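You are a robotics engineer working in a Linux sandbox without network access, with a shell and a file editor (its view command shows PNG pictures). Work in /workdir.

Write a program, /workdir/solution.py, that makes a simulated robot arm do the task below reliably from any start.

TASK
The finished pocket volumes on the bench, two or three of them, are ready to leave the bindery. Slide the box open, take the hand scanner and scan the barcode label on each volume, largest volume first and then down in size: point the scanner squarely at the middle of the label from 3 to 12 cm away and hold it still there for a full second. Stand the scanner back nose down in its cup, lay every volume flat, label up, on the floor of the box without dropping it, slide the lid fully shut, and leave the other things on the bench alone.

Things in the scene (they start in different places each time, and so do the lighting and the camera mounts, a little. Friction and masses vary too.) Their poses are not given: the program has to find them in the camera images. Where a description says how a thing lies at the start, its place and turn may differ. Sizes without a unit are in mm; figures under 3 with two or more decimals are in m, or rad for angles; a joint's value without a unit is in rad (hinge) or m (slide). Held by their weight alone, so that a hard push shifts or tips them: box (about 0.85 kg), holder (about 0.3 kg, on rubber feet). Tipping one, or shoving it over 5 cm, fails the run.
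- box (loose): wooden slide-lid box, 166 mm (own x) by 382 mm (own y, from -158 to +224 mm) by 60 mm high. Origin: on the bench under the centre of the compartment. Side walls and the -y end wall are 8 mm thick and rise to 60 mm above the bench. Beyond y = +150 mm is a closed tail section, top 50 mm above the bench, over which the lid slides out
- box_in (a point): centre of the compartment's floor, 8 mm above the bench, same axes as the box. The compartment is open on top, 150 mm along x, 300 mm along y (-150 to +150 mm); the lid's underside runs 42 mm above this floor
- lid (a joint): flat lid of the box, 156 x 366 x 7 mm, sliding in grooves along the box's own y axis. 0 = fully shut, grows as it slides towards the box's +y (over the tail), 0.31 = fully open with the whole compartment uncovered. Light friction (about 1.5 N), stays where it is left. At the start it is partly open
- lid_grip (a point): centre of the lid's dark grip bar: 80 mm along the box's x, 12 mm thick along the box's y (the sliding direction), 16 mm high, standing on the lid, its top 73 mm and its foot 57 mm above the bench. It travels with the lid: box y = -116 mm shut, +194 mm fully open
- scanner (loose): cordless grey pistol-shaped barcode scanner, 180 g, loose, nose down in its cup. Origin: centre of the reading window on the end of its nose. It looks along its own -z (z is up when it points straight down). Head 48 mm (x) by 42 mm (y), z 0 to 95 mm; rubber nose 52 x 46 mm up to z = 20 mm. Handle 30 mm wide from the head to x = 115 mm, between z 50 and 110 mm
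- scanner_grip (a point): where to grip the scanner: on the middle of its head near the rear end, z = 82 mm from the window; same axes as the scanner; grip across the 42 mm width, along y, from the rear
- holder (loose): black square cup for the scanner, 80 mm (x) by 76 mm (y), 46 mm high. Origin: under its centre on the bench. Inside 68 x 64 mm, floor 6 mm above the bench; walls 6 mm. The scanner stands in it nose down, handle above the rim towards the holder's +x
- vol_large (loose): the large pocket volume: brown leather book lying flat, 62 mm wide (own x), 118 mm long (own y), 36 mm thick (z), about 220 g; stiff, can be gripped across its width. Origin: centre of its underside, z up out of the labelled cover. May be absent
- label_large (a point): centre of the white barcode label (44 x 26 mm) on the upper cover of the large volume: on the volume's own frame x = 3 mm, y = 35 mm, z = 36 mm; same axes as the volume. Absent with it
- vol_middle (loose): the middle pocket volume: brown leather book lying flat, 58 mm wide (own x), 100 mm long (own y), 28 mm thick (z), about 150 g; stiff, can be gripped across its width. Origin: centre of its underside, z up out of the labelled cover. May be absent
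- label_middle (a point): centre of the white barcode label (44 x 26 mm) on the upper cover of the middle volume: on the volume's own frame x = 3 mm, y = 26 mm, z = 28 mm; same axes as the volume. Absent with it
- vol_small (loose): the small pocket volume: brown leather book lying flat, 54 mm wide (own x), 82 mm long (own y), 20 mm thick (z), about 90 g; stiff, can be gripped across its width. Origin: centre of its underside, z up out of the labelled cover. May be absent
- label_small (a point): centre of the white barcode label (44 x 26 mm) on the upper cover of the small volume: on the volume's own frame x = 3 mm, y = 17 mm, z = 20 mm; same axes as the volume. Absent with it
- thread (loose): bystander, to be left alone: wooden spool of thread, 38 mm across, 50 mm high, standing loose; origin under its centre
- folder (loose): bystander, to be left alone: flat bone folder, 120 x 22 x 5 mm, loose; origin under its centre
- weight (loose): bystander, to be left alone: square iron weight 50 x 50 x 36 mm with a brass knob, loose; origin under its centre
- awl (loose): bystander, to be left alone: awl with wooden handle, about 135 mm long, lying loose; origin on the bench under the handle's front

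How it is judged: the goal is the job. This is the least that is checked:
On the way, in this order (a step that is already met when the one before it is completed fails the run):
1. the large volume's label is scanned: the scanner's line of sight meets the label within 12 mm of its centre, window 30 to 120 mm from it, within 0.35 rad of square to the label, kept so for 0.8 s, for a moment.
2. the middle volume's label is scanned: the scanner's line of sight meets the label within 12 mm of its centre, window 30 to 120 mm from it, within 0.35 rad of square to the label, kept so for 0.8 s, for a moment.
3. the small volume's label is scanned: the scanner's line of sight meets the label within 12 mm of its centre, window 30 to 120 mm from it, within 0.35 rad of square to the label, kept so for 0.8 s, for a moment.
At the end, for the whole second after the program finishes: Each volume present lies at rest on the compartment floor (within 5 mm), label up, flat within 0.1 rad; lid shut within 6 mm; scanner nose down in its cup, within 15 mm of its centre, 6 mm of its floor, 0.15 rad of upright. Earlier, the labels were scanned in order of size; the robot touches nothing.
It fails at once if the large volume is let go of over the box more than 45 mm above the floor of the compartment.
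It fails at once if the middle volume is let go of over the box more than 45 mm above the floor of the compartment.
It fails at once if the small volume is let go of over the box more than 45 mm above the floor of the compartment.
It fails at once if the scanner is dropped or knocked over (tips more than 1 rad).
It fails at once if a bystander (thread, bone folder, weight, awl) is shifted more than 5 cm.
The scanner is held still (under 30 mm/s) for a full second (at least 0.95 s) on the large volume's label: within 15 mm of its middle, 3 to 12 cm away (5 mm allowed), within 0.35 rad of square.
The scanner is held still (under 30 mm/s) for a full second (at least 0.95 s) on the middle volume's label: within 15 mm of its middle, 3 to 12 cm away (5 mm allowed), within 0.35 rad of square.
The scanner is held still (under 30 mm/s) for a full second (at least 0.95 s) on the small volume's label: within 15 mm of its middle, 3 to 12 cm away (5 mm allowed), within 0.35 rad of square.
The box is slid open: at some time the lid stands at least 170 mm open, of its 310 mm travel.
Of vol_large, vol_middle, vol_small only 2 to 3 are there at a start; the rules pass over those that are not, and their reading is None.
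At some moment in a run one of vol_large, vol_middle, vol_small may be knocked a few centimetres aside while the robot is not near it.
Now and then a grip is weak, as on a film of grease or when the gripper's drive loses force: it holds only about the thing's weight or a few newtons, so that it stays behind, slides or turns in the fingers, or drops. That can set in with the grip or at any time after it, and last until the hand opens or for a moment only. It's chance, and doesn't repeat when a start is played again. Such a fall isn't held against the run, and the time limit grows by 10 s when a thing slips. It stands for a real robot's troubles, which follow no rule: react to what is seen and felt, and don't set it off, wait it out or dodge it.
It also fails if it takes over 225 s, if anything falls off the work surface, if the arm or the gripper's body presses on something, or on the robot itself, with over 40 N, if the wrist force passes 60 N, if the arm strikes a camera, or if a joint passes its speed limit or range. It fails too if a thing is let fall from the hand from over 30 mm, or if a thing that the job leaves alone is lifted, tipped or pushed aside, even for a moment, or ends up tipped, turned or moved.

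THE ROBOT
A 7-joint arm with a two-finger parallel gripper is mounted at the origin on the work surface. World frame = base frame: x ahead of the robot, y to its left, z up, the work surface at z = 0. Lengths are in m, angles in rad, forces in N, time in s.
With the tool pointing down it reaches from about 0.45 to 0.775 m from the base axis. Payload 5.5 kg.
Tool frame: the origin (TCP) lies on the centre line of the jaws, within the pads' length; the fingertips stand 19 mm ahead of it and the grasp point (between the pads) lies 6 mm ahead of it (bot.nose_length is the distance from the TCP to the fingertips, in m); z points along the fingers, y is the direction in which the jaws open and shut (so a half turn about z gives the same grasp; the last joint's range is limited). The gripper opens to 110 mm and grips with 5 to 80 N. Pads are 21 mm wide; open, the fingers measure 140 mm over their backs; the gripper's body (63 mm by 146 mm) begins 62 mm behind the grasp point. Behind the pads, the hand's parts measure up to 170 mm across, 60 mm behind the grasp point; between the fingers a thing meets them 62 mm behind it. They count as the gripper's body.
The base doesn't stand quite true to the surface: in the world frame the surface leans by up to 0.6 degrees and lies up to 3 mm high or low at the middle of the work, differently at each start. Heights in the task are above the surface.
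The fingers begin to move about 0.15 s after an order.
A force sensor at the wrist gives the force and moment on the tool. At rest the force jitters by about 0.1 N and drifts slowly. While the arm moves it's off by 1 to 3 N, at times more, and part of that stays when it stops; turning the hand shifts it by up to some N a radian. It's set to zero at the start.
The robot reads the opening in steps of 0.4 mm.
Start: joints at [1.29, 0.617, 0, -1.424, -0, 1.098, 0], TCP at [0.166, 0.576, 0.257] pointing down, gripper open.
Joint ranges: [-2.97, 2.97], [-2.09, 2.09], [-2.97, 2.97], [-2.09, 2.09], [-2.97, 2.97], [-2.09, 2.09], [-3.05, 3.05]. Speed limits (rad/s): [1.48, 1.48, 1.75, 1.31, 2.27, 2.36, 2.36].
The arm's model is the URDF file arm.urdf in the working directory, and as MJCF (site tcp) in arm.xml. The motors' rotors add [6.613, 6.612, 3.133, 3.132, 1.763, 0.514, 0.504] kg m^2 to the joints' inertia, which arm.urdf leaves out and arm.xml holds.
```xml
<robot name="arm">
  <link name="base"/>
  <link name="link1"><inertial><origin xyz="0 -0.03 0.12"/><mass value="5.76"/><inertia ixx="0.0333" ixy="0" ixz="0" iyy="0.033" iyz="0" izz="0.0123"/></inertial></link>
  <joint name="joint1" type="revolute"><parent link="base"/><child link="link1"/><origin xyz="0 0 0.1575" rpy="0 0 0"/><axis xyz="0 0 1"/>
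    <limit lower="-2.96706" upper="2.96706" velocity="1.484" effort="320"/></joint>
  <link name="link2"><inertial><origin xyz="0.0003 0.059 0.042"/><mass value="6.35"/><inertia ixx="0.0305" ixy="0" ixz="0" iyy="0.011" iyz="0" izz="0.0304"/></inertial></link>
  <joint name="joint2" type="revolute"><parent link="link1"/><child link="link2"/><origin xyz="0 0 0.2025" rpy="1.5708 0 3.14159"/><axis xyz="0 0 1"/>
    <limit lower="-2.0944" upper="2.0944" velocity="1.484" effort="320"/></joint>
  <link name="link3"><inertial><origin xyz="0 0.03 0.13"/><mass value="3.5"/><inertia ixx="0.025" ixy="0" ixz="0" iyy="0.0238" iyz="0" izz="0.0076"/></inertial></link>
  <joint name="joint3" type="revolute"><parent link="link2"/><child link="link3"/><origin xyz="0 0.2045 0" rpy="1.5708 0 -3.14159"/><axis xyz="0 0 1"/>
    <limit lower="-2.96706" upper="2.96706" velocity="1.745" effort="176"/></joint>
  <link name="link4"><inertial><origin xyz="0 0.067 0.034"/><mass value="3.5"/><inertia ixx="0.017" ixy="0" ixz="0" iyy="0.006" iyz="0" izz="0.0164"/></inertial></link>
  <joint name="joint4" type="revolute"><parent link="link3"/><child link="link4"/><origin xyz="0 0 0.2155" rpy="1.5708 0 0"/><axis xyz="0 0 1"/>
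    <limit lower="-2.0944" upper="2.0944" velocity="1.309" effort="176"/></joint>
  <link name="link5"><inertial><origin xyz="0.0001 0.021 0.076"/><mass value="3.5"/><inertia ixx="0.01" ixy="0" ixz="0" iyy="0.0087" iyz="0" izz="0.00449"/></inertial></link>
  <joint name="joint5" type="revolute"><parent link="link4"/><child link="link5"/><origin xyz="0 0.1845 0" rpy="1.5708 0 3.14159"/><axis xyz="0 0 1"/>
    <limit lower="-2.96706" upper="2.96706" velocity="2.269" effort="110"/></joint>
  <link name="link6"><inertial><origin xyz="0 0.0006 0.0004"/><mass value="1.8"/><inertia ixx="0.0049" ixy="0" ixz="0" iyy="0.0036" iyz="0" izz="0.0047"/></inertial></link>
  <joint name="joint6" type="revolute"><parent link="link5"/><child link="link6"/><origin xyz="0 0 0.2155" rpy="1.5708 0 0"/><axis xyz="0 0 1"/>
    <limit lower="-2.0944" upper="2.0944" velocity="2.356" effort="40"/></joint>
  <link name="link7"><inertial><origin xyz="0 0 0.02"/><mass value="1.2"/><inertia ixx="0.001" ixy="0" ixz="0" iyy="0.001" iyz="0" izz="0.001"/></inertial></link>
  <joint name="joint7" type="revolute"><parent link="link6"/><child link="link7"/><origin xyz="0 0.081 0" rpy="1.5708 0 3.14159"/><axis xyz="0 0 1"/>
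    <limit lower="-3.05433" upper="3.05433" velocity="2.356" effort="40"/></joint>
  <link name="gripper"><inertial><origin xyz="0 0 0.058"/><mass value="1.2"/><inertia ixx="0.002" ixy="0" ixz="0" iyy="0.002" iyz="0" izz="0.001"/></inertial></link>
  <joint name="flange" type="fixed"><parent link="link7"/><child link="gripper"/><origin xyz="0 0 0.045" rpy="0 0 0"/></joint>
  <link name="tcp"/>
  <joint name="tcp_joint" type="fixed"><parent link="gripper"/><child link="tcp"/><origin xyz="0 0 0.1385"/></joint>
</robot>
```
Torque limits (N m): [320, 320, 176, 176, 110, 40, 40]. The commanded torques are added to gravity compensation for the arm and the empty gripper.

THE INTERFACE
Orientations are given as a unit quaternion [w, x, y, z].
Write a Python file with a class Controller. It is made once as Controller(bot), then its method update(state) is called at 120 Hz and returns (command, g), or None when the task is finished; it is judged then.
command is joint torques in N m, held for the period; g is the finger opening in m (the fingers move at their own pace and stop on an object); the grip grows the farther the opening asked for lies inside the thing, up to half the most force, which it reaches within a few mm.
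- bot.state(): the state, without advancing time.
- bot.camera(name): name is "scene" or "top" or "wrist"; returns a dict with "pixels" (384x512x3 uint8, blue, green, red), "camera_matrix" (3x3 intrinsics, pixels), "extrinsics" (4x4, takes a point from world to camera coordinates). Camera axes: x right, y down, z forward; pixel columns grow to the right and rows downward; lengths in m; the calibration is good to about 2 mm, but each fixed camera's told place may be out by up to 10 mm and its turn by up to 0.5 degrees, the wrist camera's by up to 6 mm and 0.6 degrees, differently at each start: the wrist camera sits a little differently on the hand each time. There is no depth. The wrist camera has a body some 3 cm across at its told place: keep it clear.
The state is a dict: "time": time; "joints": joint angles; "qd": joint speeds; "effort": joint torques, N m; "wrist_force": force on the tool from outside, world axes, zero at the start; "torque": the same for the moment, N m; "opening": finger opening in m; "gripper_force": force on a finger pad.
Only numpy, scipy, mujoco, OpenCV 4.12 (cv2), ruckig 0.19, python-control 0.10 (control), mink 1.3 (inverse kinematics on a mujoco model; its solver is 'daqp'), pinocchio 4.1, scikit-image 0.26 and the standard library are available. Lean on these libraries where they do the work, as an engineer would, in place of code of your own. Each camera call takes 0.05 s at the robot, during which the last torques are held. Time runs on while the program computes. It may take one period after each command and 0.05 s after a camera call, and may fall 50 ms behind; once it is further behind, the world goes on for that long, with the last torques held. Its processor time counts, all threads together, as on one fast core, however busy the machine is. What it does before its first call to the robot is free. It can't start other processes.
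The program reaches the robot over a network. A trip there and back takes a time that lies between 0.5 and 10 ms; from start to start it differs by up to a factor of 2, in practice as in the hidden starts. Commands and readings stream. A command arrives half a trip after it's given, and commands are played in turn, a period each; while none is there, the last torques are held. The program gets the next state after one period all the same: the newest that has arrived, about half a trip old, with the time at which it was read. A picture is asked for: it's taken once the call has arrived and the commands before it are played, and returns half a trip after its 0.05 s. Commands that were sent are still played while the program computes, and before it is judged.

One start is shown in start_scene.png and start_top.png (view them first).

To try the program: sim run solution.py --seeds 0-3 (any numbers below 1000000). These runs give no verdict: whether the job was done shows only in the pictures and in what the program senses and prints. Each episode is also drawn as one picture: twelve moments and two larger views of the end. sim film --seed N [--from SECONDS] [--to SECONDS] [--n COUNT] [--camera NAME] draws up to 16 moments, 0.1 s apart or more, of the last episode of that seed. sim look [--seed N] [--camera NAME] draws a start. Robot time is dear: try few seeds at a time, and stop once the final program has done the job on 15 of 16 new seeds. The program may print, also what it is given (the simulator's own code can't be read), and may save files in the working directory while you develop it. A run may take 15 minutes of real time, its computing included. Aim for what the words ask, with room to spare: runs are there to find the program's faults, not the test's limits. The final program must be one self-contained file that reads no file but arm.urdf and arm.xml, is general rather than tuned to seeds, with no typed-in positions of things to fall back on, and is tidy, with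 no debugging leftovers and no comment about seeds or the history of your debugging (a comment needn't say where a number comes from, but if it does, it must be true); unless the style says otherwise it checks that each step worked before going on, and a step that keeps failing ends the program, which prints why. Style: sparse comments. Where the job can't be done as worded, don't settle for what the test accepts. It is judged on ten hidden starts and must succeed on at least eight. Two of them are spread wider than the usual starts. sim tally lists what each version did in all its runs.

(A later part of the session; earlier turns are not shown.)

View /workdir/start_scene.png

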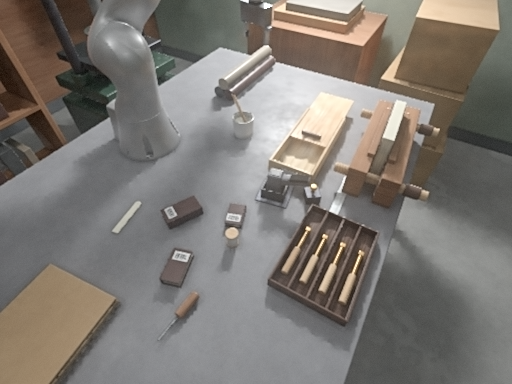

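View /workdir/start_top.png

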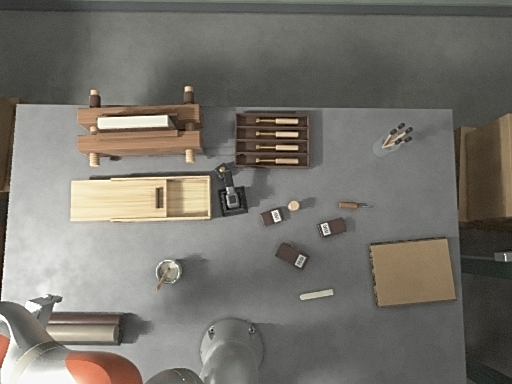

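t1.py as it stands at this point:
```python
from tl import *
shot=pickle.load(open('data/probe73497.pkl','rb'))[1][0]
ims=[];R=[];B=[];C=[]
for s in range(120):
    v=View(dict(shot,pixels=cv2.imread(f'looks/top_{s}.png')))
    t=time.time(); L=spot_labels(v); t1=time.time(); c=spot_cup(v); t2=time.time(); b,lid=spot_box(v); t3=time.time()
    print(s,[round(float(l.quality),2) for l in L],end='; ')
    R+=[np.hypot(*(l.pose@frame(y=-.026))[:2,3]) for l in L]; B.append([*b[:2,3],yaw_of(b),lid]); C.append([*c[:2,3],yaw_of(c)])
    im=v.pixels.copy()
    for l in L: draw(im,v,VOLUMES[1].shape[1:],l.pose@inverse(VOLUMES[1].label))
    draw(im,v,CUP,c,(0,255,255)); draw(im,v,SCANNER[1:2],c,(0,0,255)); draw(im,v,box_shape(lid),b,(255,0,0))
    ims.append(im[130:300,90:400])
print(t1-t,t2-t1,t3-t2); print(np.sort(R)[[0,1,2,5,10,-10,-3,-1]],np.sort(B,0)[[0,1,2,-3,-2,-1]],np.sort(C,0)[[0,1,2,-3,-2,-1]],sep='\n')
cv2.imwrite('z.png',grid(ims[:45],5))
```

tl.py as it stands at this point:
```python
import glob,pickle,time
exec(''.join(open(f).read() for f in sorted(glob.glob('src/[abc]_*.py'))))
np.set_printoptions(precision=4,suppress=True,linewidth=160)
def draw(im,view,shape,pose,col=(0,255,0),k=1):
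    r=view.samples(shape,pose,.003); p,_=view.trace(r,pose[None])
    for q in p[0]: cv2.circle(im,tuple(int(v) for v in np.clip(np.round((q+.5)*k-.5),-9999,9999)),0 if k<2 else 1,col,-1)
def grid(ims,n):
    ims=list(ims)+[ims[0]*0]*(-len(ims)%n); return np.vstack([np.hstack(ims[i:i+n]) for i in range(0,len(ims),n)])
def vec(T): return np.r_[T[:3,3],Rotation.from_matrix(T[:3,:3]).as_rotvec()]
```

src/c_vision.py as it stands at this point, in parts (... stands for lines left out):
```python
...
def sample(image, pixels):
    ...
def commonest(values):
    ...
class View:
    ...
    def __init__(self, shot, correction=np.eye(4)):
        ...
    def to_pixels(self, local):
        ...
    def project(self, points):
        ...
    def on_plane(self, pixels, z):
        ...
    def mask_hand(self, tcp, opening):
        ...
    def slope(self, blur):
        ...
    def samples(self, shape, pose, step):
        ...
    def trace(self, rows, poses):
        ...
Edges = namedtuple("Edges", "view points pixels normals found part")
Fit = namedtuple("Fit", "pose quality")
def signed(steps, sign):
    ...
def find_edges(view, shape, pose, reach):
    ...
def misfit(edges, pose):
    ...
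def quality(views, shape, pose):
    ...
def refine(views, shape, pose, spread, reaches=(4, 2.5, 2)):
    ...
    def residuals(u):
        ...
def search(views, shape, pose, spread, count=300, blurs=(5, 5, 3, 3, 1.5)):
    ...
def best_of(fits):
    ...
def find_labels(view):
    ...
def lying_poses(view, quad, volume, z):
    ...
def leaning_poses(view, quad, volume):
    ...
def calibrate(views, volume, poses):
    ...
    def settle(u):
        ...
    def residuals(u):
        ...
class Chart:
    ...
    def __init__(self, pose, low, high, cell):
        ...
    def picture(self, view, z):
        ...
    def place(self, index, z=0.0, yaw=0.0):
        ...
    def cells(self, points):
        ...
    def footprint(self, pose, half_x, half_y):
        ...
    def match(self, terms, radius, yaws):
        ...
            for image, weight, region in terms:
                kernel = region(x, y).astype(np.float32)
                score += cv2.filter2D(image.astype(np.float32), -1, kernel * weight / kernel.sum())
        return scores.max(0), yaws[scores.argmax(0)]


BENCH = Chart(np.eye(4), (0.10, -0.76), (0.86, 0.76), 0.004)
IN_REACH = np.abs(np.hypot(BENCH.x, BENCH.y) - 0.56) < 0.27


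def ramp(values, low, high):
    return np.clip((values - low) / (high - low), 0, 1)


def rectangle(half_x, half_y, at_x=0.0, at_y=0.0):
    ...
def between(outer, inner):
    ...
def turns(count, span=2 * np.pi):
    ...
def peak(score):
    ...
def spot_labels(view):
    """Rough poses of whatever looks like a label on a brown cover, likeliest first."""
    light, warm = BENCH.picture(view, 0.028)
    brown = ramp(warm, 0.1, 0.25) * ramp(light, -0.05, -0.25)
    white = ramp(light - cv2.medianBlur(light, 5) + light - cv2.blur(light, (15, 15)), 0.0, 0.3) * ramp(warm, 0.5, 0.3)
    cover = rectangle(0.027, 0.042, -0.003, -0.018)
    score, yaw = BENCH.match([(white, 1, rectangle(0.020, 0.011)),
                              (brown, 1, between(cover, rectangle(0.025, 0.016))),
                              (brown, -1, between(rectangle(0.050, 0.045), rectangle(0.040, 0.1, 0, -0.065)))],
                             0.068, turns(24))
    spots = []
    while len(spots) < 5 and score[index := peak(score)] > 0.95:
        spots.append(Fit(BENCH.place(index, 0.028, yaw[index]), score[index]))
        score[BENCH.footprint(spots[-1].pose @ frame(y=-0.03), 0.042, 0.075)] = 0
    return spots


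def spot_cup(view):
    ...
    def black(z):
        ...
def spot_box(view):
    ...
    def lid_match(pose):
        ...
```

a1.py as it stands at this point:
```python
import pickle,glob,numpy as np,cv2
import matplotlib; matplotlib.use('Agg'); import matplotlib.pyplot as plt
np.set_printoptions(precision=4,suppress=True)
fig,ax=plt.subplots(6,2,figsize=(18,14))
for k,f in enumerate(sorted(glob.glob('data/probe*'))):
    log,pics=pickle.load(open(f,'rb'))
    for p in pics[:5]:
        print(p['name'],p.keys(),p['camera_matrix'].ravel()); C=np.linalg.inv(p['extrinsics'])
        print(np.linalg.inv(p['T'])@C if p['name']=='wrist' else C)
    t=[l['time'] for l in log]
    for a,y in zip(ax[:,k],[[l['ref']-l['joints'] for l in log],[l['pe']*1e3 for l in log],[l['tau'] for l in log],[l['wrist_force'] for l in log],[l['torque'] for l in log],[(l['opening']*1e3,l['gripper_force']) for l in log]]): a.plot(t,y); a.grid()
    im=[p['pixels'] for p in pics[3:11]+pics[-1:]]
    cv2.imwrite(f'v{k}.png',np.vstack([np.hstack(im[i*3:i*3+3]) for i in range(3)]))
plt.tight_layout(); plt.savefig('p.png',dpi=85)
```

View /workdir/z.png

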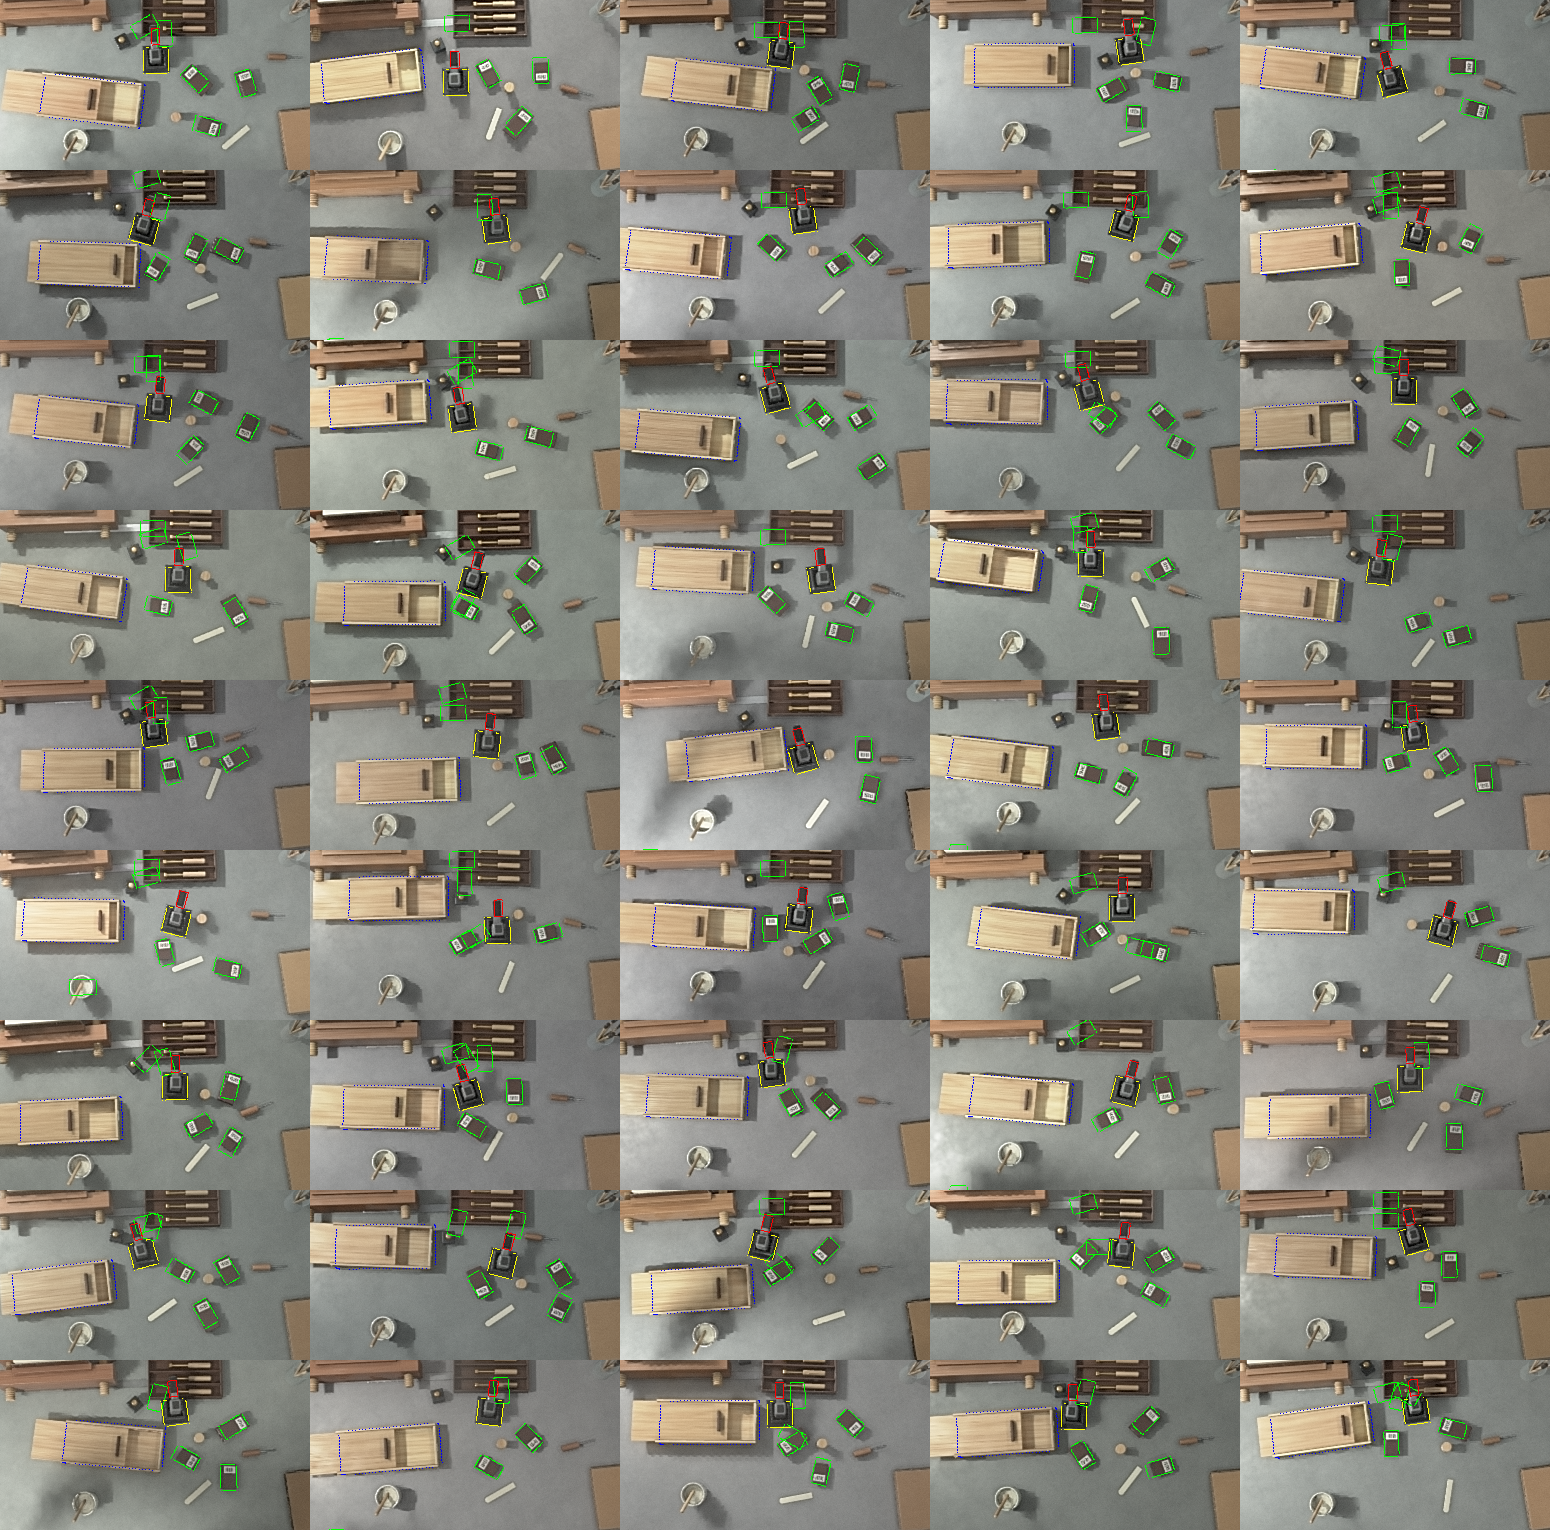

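```bash
cd /workdir; python - <<'EOF'
s=open('src/c_vision.py').read()
a=s.index('    white = ramp(light - cv2.med'); b=s.index('    spots = []')
s=s[:a]+'''    filled = cv2.morphologyEx(light, cv2.MORPH_CLOSE, np.ones((3, 3)))
    white = ramp(cv2.morphologyEx(filled, cv2.MORPH_TOPHAT, np.ones((11, 11))), 0.2, 0.6) * ramp(warm, 0.55, 0.35)
    cover = rectangle(0.027, 0.042, -0.003, -0.018)
    score, yaw = BENCH.match([(white * ramp(filled, -0.4, 0.0), 1, rectangle(0.020, 0.011)),
                              (brown, 1, between(cover, rectangle(0.025, 0.016))),
                              (brown, -1, between(rectangle(0.055, 0.045), rectangle(0.040, 0.1, 0, -0.065)))],
                             0.068, turns(18))
'''+s[b:]
s=s.replace("> 0.95:","> 1.2:").replace("frame(y=-0.03), 0.042, 0.075)","frame(y=-0.02), 0.046, 0.062)").replace("- 0.56) < 0.27","- 0.55) < 0.26")
open('src/c_vision.py','w').write(s)
EOF
sed -i 's/ims\[:45\]/ims[60:105]/' t1.py; python t1.py
cat > t2.py <<'EOF'
from tl import *
ims=[]
for f in sorted(glob.glob('data/probe*')):
    pics=pickle.load(open(f,'rb'))[1][3:10]
    seen={}; V=[]
    for p in pics:
        v=View(p); v.mask_hand(p['T'],.11); V.append(v); t=time.time(); Q=find_labels(v); t=time.time()-t
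        for q in Q:
            t1=time.time()
            fits=[best_of(refine([v],vol.shape,P,[.003,.003,.006,.005,.005,.05]) for P in lying_poses(v,q,vol,0)) for vol in VOLUMES]
            i=np.argmax([x.quality for x in fits]); print(i,np.array([x.quality for x in fits]),vec(fits[i].pose),round(t,3),round(time.time()-t1,3),len(leaning_poses(v,q,VOLUMES[i])))
            seen.setdefault(i,[]).append((v,fits[i].pose))
    i=max(seen,key=lambda k:len(seen[k])); t=time.time()
    corr,fit=calibrate([a for a,b in seen[i]],VOLUMES[i],[b for a,b in seen[i]]); print('cal',vec(corr),vec(fit.pose),fit.quality,time.time()-t)
    for v in V: v.pose=v.told@corr
    top=View(pickle.load(open(f,'rb'))[1][0]); c=spot_cup(top); b,lid=spot_box(top); t=time.time()
    S=[V[2],V[3],V[6]]
    cf=search(S,CUP,c,[.012,.012,.002,0,0,.1]); sf=search(S,SCANNER,cf.pose@frame(z=.006),[.005,.005,.002,.02,.02,.08]); bf=search(V[:2],box_shape(lid),b,[.012,.012,.002,0,0,.04]); lf=search(V[:2],BAR,bf.pose@frame(y=lid),[0,.015,0,0,0,0])
    print(time.time()-t,vec(c),vec(cf.pose),cf.quality,vec(sf.pose),sf.quality,vec(b),vec(bf.pose),bf.quality,lid,vec(inverse(bf.pose)@lf.pose),lf.quality,sep='\n')
    for v in V[:4]+V[5:]:
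        im=v.pixels.copy(); im[v.clear==0]//=2; draw(im,v,CUP,cf.pose); draw(im,v,SCANNER,sf.pose,(0,0,255)); draw(im,v,box_shape(lid),bf.pose,(255,0,0)); draw(im,v,BAR,lf.pose); draw(im,v,VOLUMES[i].shape,fit.pose); ims.append(im)
cv2.imwrite('z2.png',grid(ims,3))
EOF
python t2.py
```

View /workdir/z.png

View /workdir/z2.png

```text
0 [1.93, 1.76, 1.75, 1.55]; 1 [1.9, 1.81, 1.62]; 2 [2.0, 1.98, 1.85]; 3 [1.98, 1.81, 1.71]; 4 [1.98, 1.93]; 5 [1.99, 1.9, 1.85, 1.3]; 6 [1.78, 1.68]; 7 [1.9, 1.89, 1.87, 1.48]; 8 [1.99, 1.97, 1.95]; 9 [1.92, 1.92]; 10 [1.91, 1.91, 1.8]; 11 [1.92, 1.63]; 12 [1.97, 1.82, 1.82, 1.31]; 13 [1.82, 1.54, 1.51]; 14 [1.97, 1.78, 1.74]; 15 [1.98, 1.77]; 16 [1.98, 1.85, 1.7, 1.32, 1.29]; 17 [1.94, 1.93, 1.73, 1.33]; 18 [1.92, 1.92, 1.91, 1.28]; 19 [1.95, 1.62, 1.45, 1.35]; 20 [1.88, 1.83, 1.82]; 21 [1.93, 1.78]; 22 [1.99, 1.81, 1.29]; 23 [2.0, 1.78, 1.73, 1.59]; 24 [1.86, 1.67, 1.66, 1.36]; 25 [1.91, 1.76]; 26 [1.86, 1.63]; 27 [1.99, 1.96, 1.95, 1.36]; 28 [1.99, 1.94]; 29 [2.0, 1.84, 1.39]; 30 [1.94, 1.81, 1.73, 1.22]; 31 [1.99, 1.95]; 32 [1.98, 1.95, 1.5, 1.41, 1.38]; 33 [1.96, 1.9]; 34 [1.87, 1.86, 1.74, 1.26]; 35 [1.85, 1.85, 1.78, 1.56]; 36 [1.97, 1.93, 1.84]; 37 [1.96, 1.94, 1.4]; 38 [1.94, 1.92, 1.57]; 39 [1.86, 1.8]; 40 [1.92, 1.59, 1.58, 1.33]; 41 [1.8, 1.54, 1.28]; 42 [1.92, 1.85, 1.84]; 43 [2.0, 1.97, 1.91, 1.54]; 44 [1.99, 1.92]; 45 [1.89, 1.86, 1.35]; 46 [1.95, 1.41]; 47 [1.97, 1.9, 1.88, 1.31, 1.29]; 48 [2.0, 1.95, 1.87, 1.39, 1.32]; 49 [1.98, 1.96, 1.7]; 50 [1.99, 1.92]; 51 [1.95, 1.91, 1.28]; 52 [2.0, 1.98]; 53 [1.93, 1.93, 1.21]; 54 [1.84, 1.69, 1.31, 1.22]; 55 [1.87, 1.86, 1.21]; 56 [1.99, 1.74, 1.46]; 57 [1.93, 1.6, 1.35, 1.21]; 58 [1.75, 1.57]; 59 [1.92, 1.86]; 60 [1.96, 1.88, 1.75]; 61 [1.96, 1.9, 1.81]; 62 [2.0, 1.87, 1.39]; 63 [1.98, 1.94, 1.86]; 64 [1.84, 1.84]; 65 [1.92, 1.85]; 66 [1.91, 1.83, 1.66]; 67 [1.94, 1.65, 1.3]; 68 [1.93, 1.89, 1.35, 1.23]; 69 [1.99, 1.87, 1.67]; 70 [1.99, 1.82, 1.52]; 71 [1.68, 1.54]; 72 [1.96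, 1.88, 1.68]; 73 [1.89, 1.54, 1.25]; 74 [1.95, 1.92, 1.91, 1.26, 1.2]; 75 [1.97, 1.83, 1.66, 1.41, 1.22]; 76 [1.99, 1.91]; 77 [1.98, 1.96, 1.91, 1.53]; 78 [2.0, 1.73, 1.55]; 79 [1.89, 1.83, 1.49]; 80 [2.0, 1.93, 1.83]; 81 [1.96, 1.84, 1.67]; 82 [1.98, 1.96, 1.86, 1.25]; 83 [1.92, 1.8, 1.67, 1.38]; 84 [2.0, 1.94, 1.91, 1.29]; 85 [2.0, 1.79, 1.61, 1.27, 1.23]; 86 [1.96, 1.94, 1.88]; 87 [2.0, 1.91]; 88 [1.91, 1.81]; 89 [1.98, 1.91, 1.49]; 90 [1.92, 1.85, 1.78]; 91 [2.0, 1.99, 1.87]; 92 [1.91, 1.89, 1.78]; 93 [1.87, 1.74]; 94 [1.98, 1.92, 1.86, 1.21]; 95 [1.98, 1.93, 1.91]; 96 [1.9, 1.89, 1.86, 1.24]; 97 [1.97, 1.66, 1.25]; 98 [1.86, 1.81]; 99 [2.0, 1.87, 1.64, 1.42]; 100 [1.93, 1.81, 1.37]; 101 [1.98, 1.85, 1.4]; 102 [1.99, 1.76, 1.39, 1.31]; 103 [2.0, 1.99, 1.89]; 104 [1.96, 1.52]; 105 [1.99, 1.94, 1.51]; 106 [1.84, 1.66]; 107 [1.94, 1.69, 1.35]; 108 [1.91, 1.9, 1.89]; 109 [2.0, 1.99, 1.84]; 110 [1.92, 1.83, 1.81, 1.23]; 111 [1.98, 1.97, 1.43]; 112 [1.64, 1.61]; 113 [1.94, 1.83, 1.77]; 114 [1.93, 1.91, 1.74]; 115 [1.86, 1.78, 1.22]; 116 [1.84, 1.7, 1.62]; 117 [1.97, 1.95, 1.21]; 118 [1.95, 1.95, 1.3]; 119 [1.98, 1.96, 1.94, 1.45]; 0.18242645263671875 0.09576940536499023 0.22202658653259277
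[0.3755 0.3806 0.4107 0.4201 0.4399 0.7682 0.7739 0.7744]
[[ 0.4553  0.0215 -0.1509  0.038 ]
 [ 0.4554  0.054  -0.1509  0.04  ]
 [ 0.4567  0.0618 -0.1309  0.042 ]
 [ 0.64    0.3059  0.1309  0.176 ]
 [ 0.644   0.3097  0.1309  0.178 ]
 [ 0.664   0.3158  0.1309  0.178 ]]
[[ 0.504  -0.248  -0.2618]
 [ 0.52   -0.244  -0.2618]
 [ 0.524  -0.24   -0.2618]
 [ 0.676   0.012   0.2618]
 [ 0.676   0.012   0.3927]
 [ 0.68    0.028   0.3927]]
0 [0. 0. 0.] [ 0.504  -0.3335 -0.      0.      0.     -1.5516] 0.021 0.022 6
1 [0.6071 0.8258 0.7823] [ 0.5578 -0.1407 -0.0008 -0.0036  0.0021 -1.1349] 0.021 0.081 6
1 [0.7214 0.9848 0.8629] [ 0.5583 -0.1316 -0.0024 -0.006  -0.0002 -1.127 ] 0.02 0.092 6
0 [0.9203 0.697  0.5242] [ 0.3566 -0.2457  0.0016 -0.0035  0.0032 -2.2622] 0.023 0.081 6
2 [0.5745 0.5938 1.    ] [ 0.5567 -0.3493  0.0007 -0.0007  0.0011  1.5862] 0.023 0.084 4
2 [0.375  0.697  0.9758] [ 0.5672 -0.35   -0.0021 -0.0002 -0.0001  1.5865] 0.022 0.081 4
0 [0.9643 0.6515 0.4597] [ 0.3664 -0.247   0.0023 -0.0017  0.0024 -2.2679] 0.022 0.081 6
1 [0.7833 1.     0.8158] [ 0.5685 -0.1315  0.0018 -0.0007  0.0005 -1.1347] 0.024 0.077 4
cal [ 0.0044 -0.0035 -0.0006  0.0028  0.0043 -0.0013] [ 0.3608 -0.2515  0.0008 -0.002  -0.0016 -2.2584] 0.0 0.026439905166625977
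0.31548094749450684
[0.524  0.008  0.     0.     0.     0.1309]
[ 0.5343 -0.0026  0.0111  0.      0.      0.0857]
0.6904761904761905
[ 0.5356 -0.0062  0.0053 -0.0069 -0.0148  0.0372]
0.599009900990099
[0.5531 0.2959 0.     0.     0.     0.0909]
[ 0.556   0.2937 -0.0101  0.      0.      0.1129]
0.8916666666666667
0.084
[ 0.      0.0689  0.      0.      0.     -0.    ]
0.9051724137931034
0 [0.9252 0.7736 0.5833] [ 0.5294 -0.2246 -0.0011 -0.002  -0.     -0.8002] 0.02 0.085 6
0 [0.9571 0.7727 0.5565] [ 0.525  -0.2176 -0.0015 -0.0022 -0.0061 -0.7988] 0.021 0.098 6
1 [0.6071 1.     0.5726] [ 0.5145 -0.4104 -0.0003  0.0001 -0.0014 -1.2584] 0.026 0.082 6
0 [0.9141 0.7886 0.6102] [ 0.525  -0.2154  0.0046  0.0001 -0.0007 -0.8065] 0.026 0.085 4
2 [0.3929 0.5682 1.    ] [ 0.3398 -0.2639 -0.0036  0.002   0.0027  2.7749] 0.026 0.071 6
1 [0.4725 0.9048 0.8846] [ 0.5205 -0.407   0.002  -0.0002 -0.0011 -1.2558] 0.021 0.074 0
0 [0.8632 0.7143 0.5   ] [ 0.5325 -0.2085 -0.0021  0.001   0.002  -0.7779] 0.021 0.079 6
2 [0.4214 0.5985 0.9597] [ 0.3484 -0.2585 -0.0009  0.0016  0.0023  2.7786] 0.021 0.076 4
2 [0.1833 0.2034 0.2419] [ 0.5539 -0.2009 -0.0018 -0.0001  0.0002  0.2891] 0.018 0.095 0
cal [-0.0009 -0.0044  0.0006  0.0027  0.0043  0.0036] [ 0.5304 -0.2161  0.0018  0.0021 -0.0044 -0.7994] 0.6666666666666666 0.03001260757446289
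0.2967183589935303
[ 0.62  -0.056  0.     0.     0.     0.   ]
[ 0.6142 -0.0552  0.0018  0.      0.      0.0337]
0.7195767195767195
[ 0.6212 -0.0549  0.0092  0.015  -0.0127  0.0083]
0.7081260364842454
[ 0.4553  0.1563  0.      0.      0.     -0.1309]
[ 0.4539  0.1742  0.0041  0.      0.     -0.1137]
0.8080808080808081
0.15200000000000002
[ 0.      0.1324  0.      0.      0.     -0.    ]
0.8620689655172413
```

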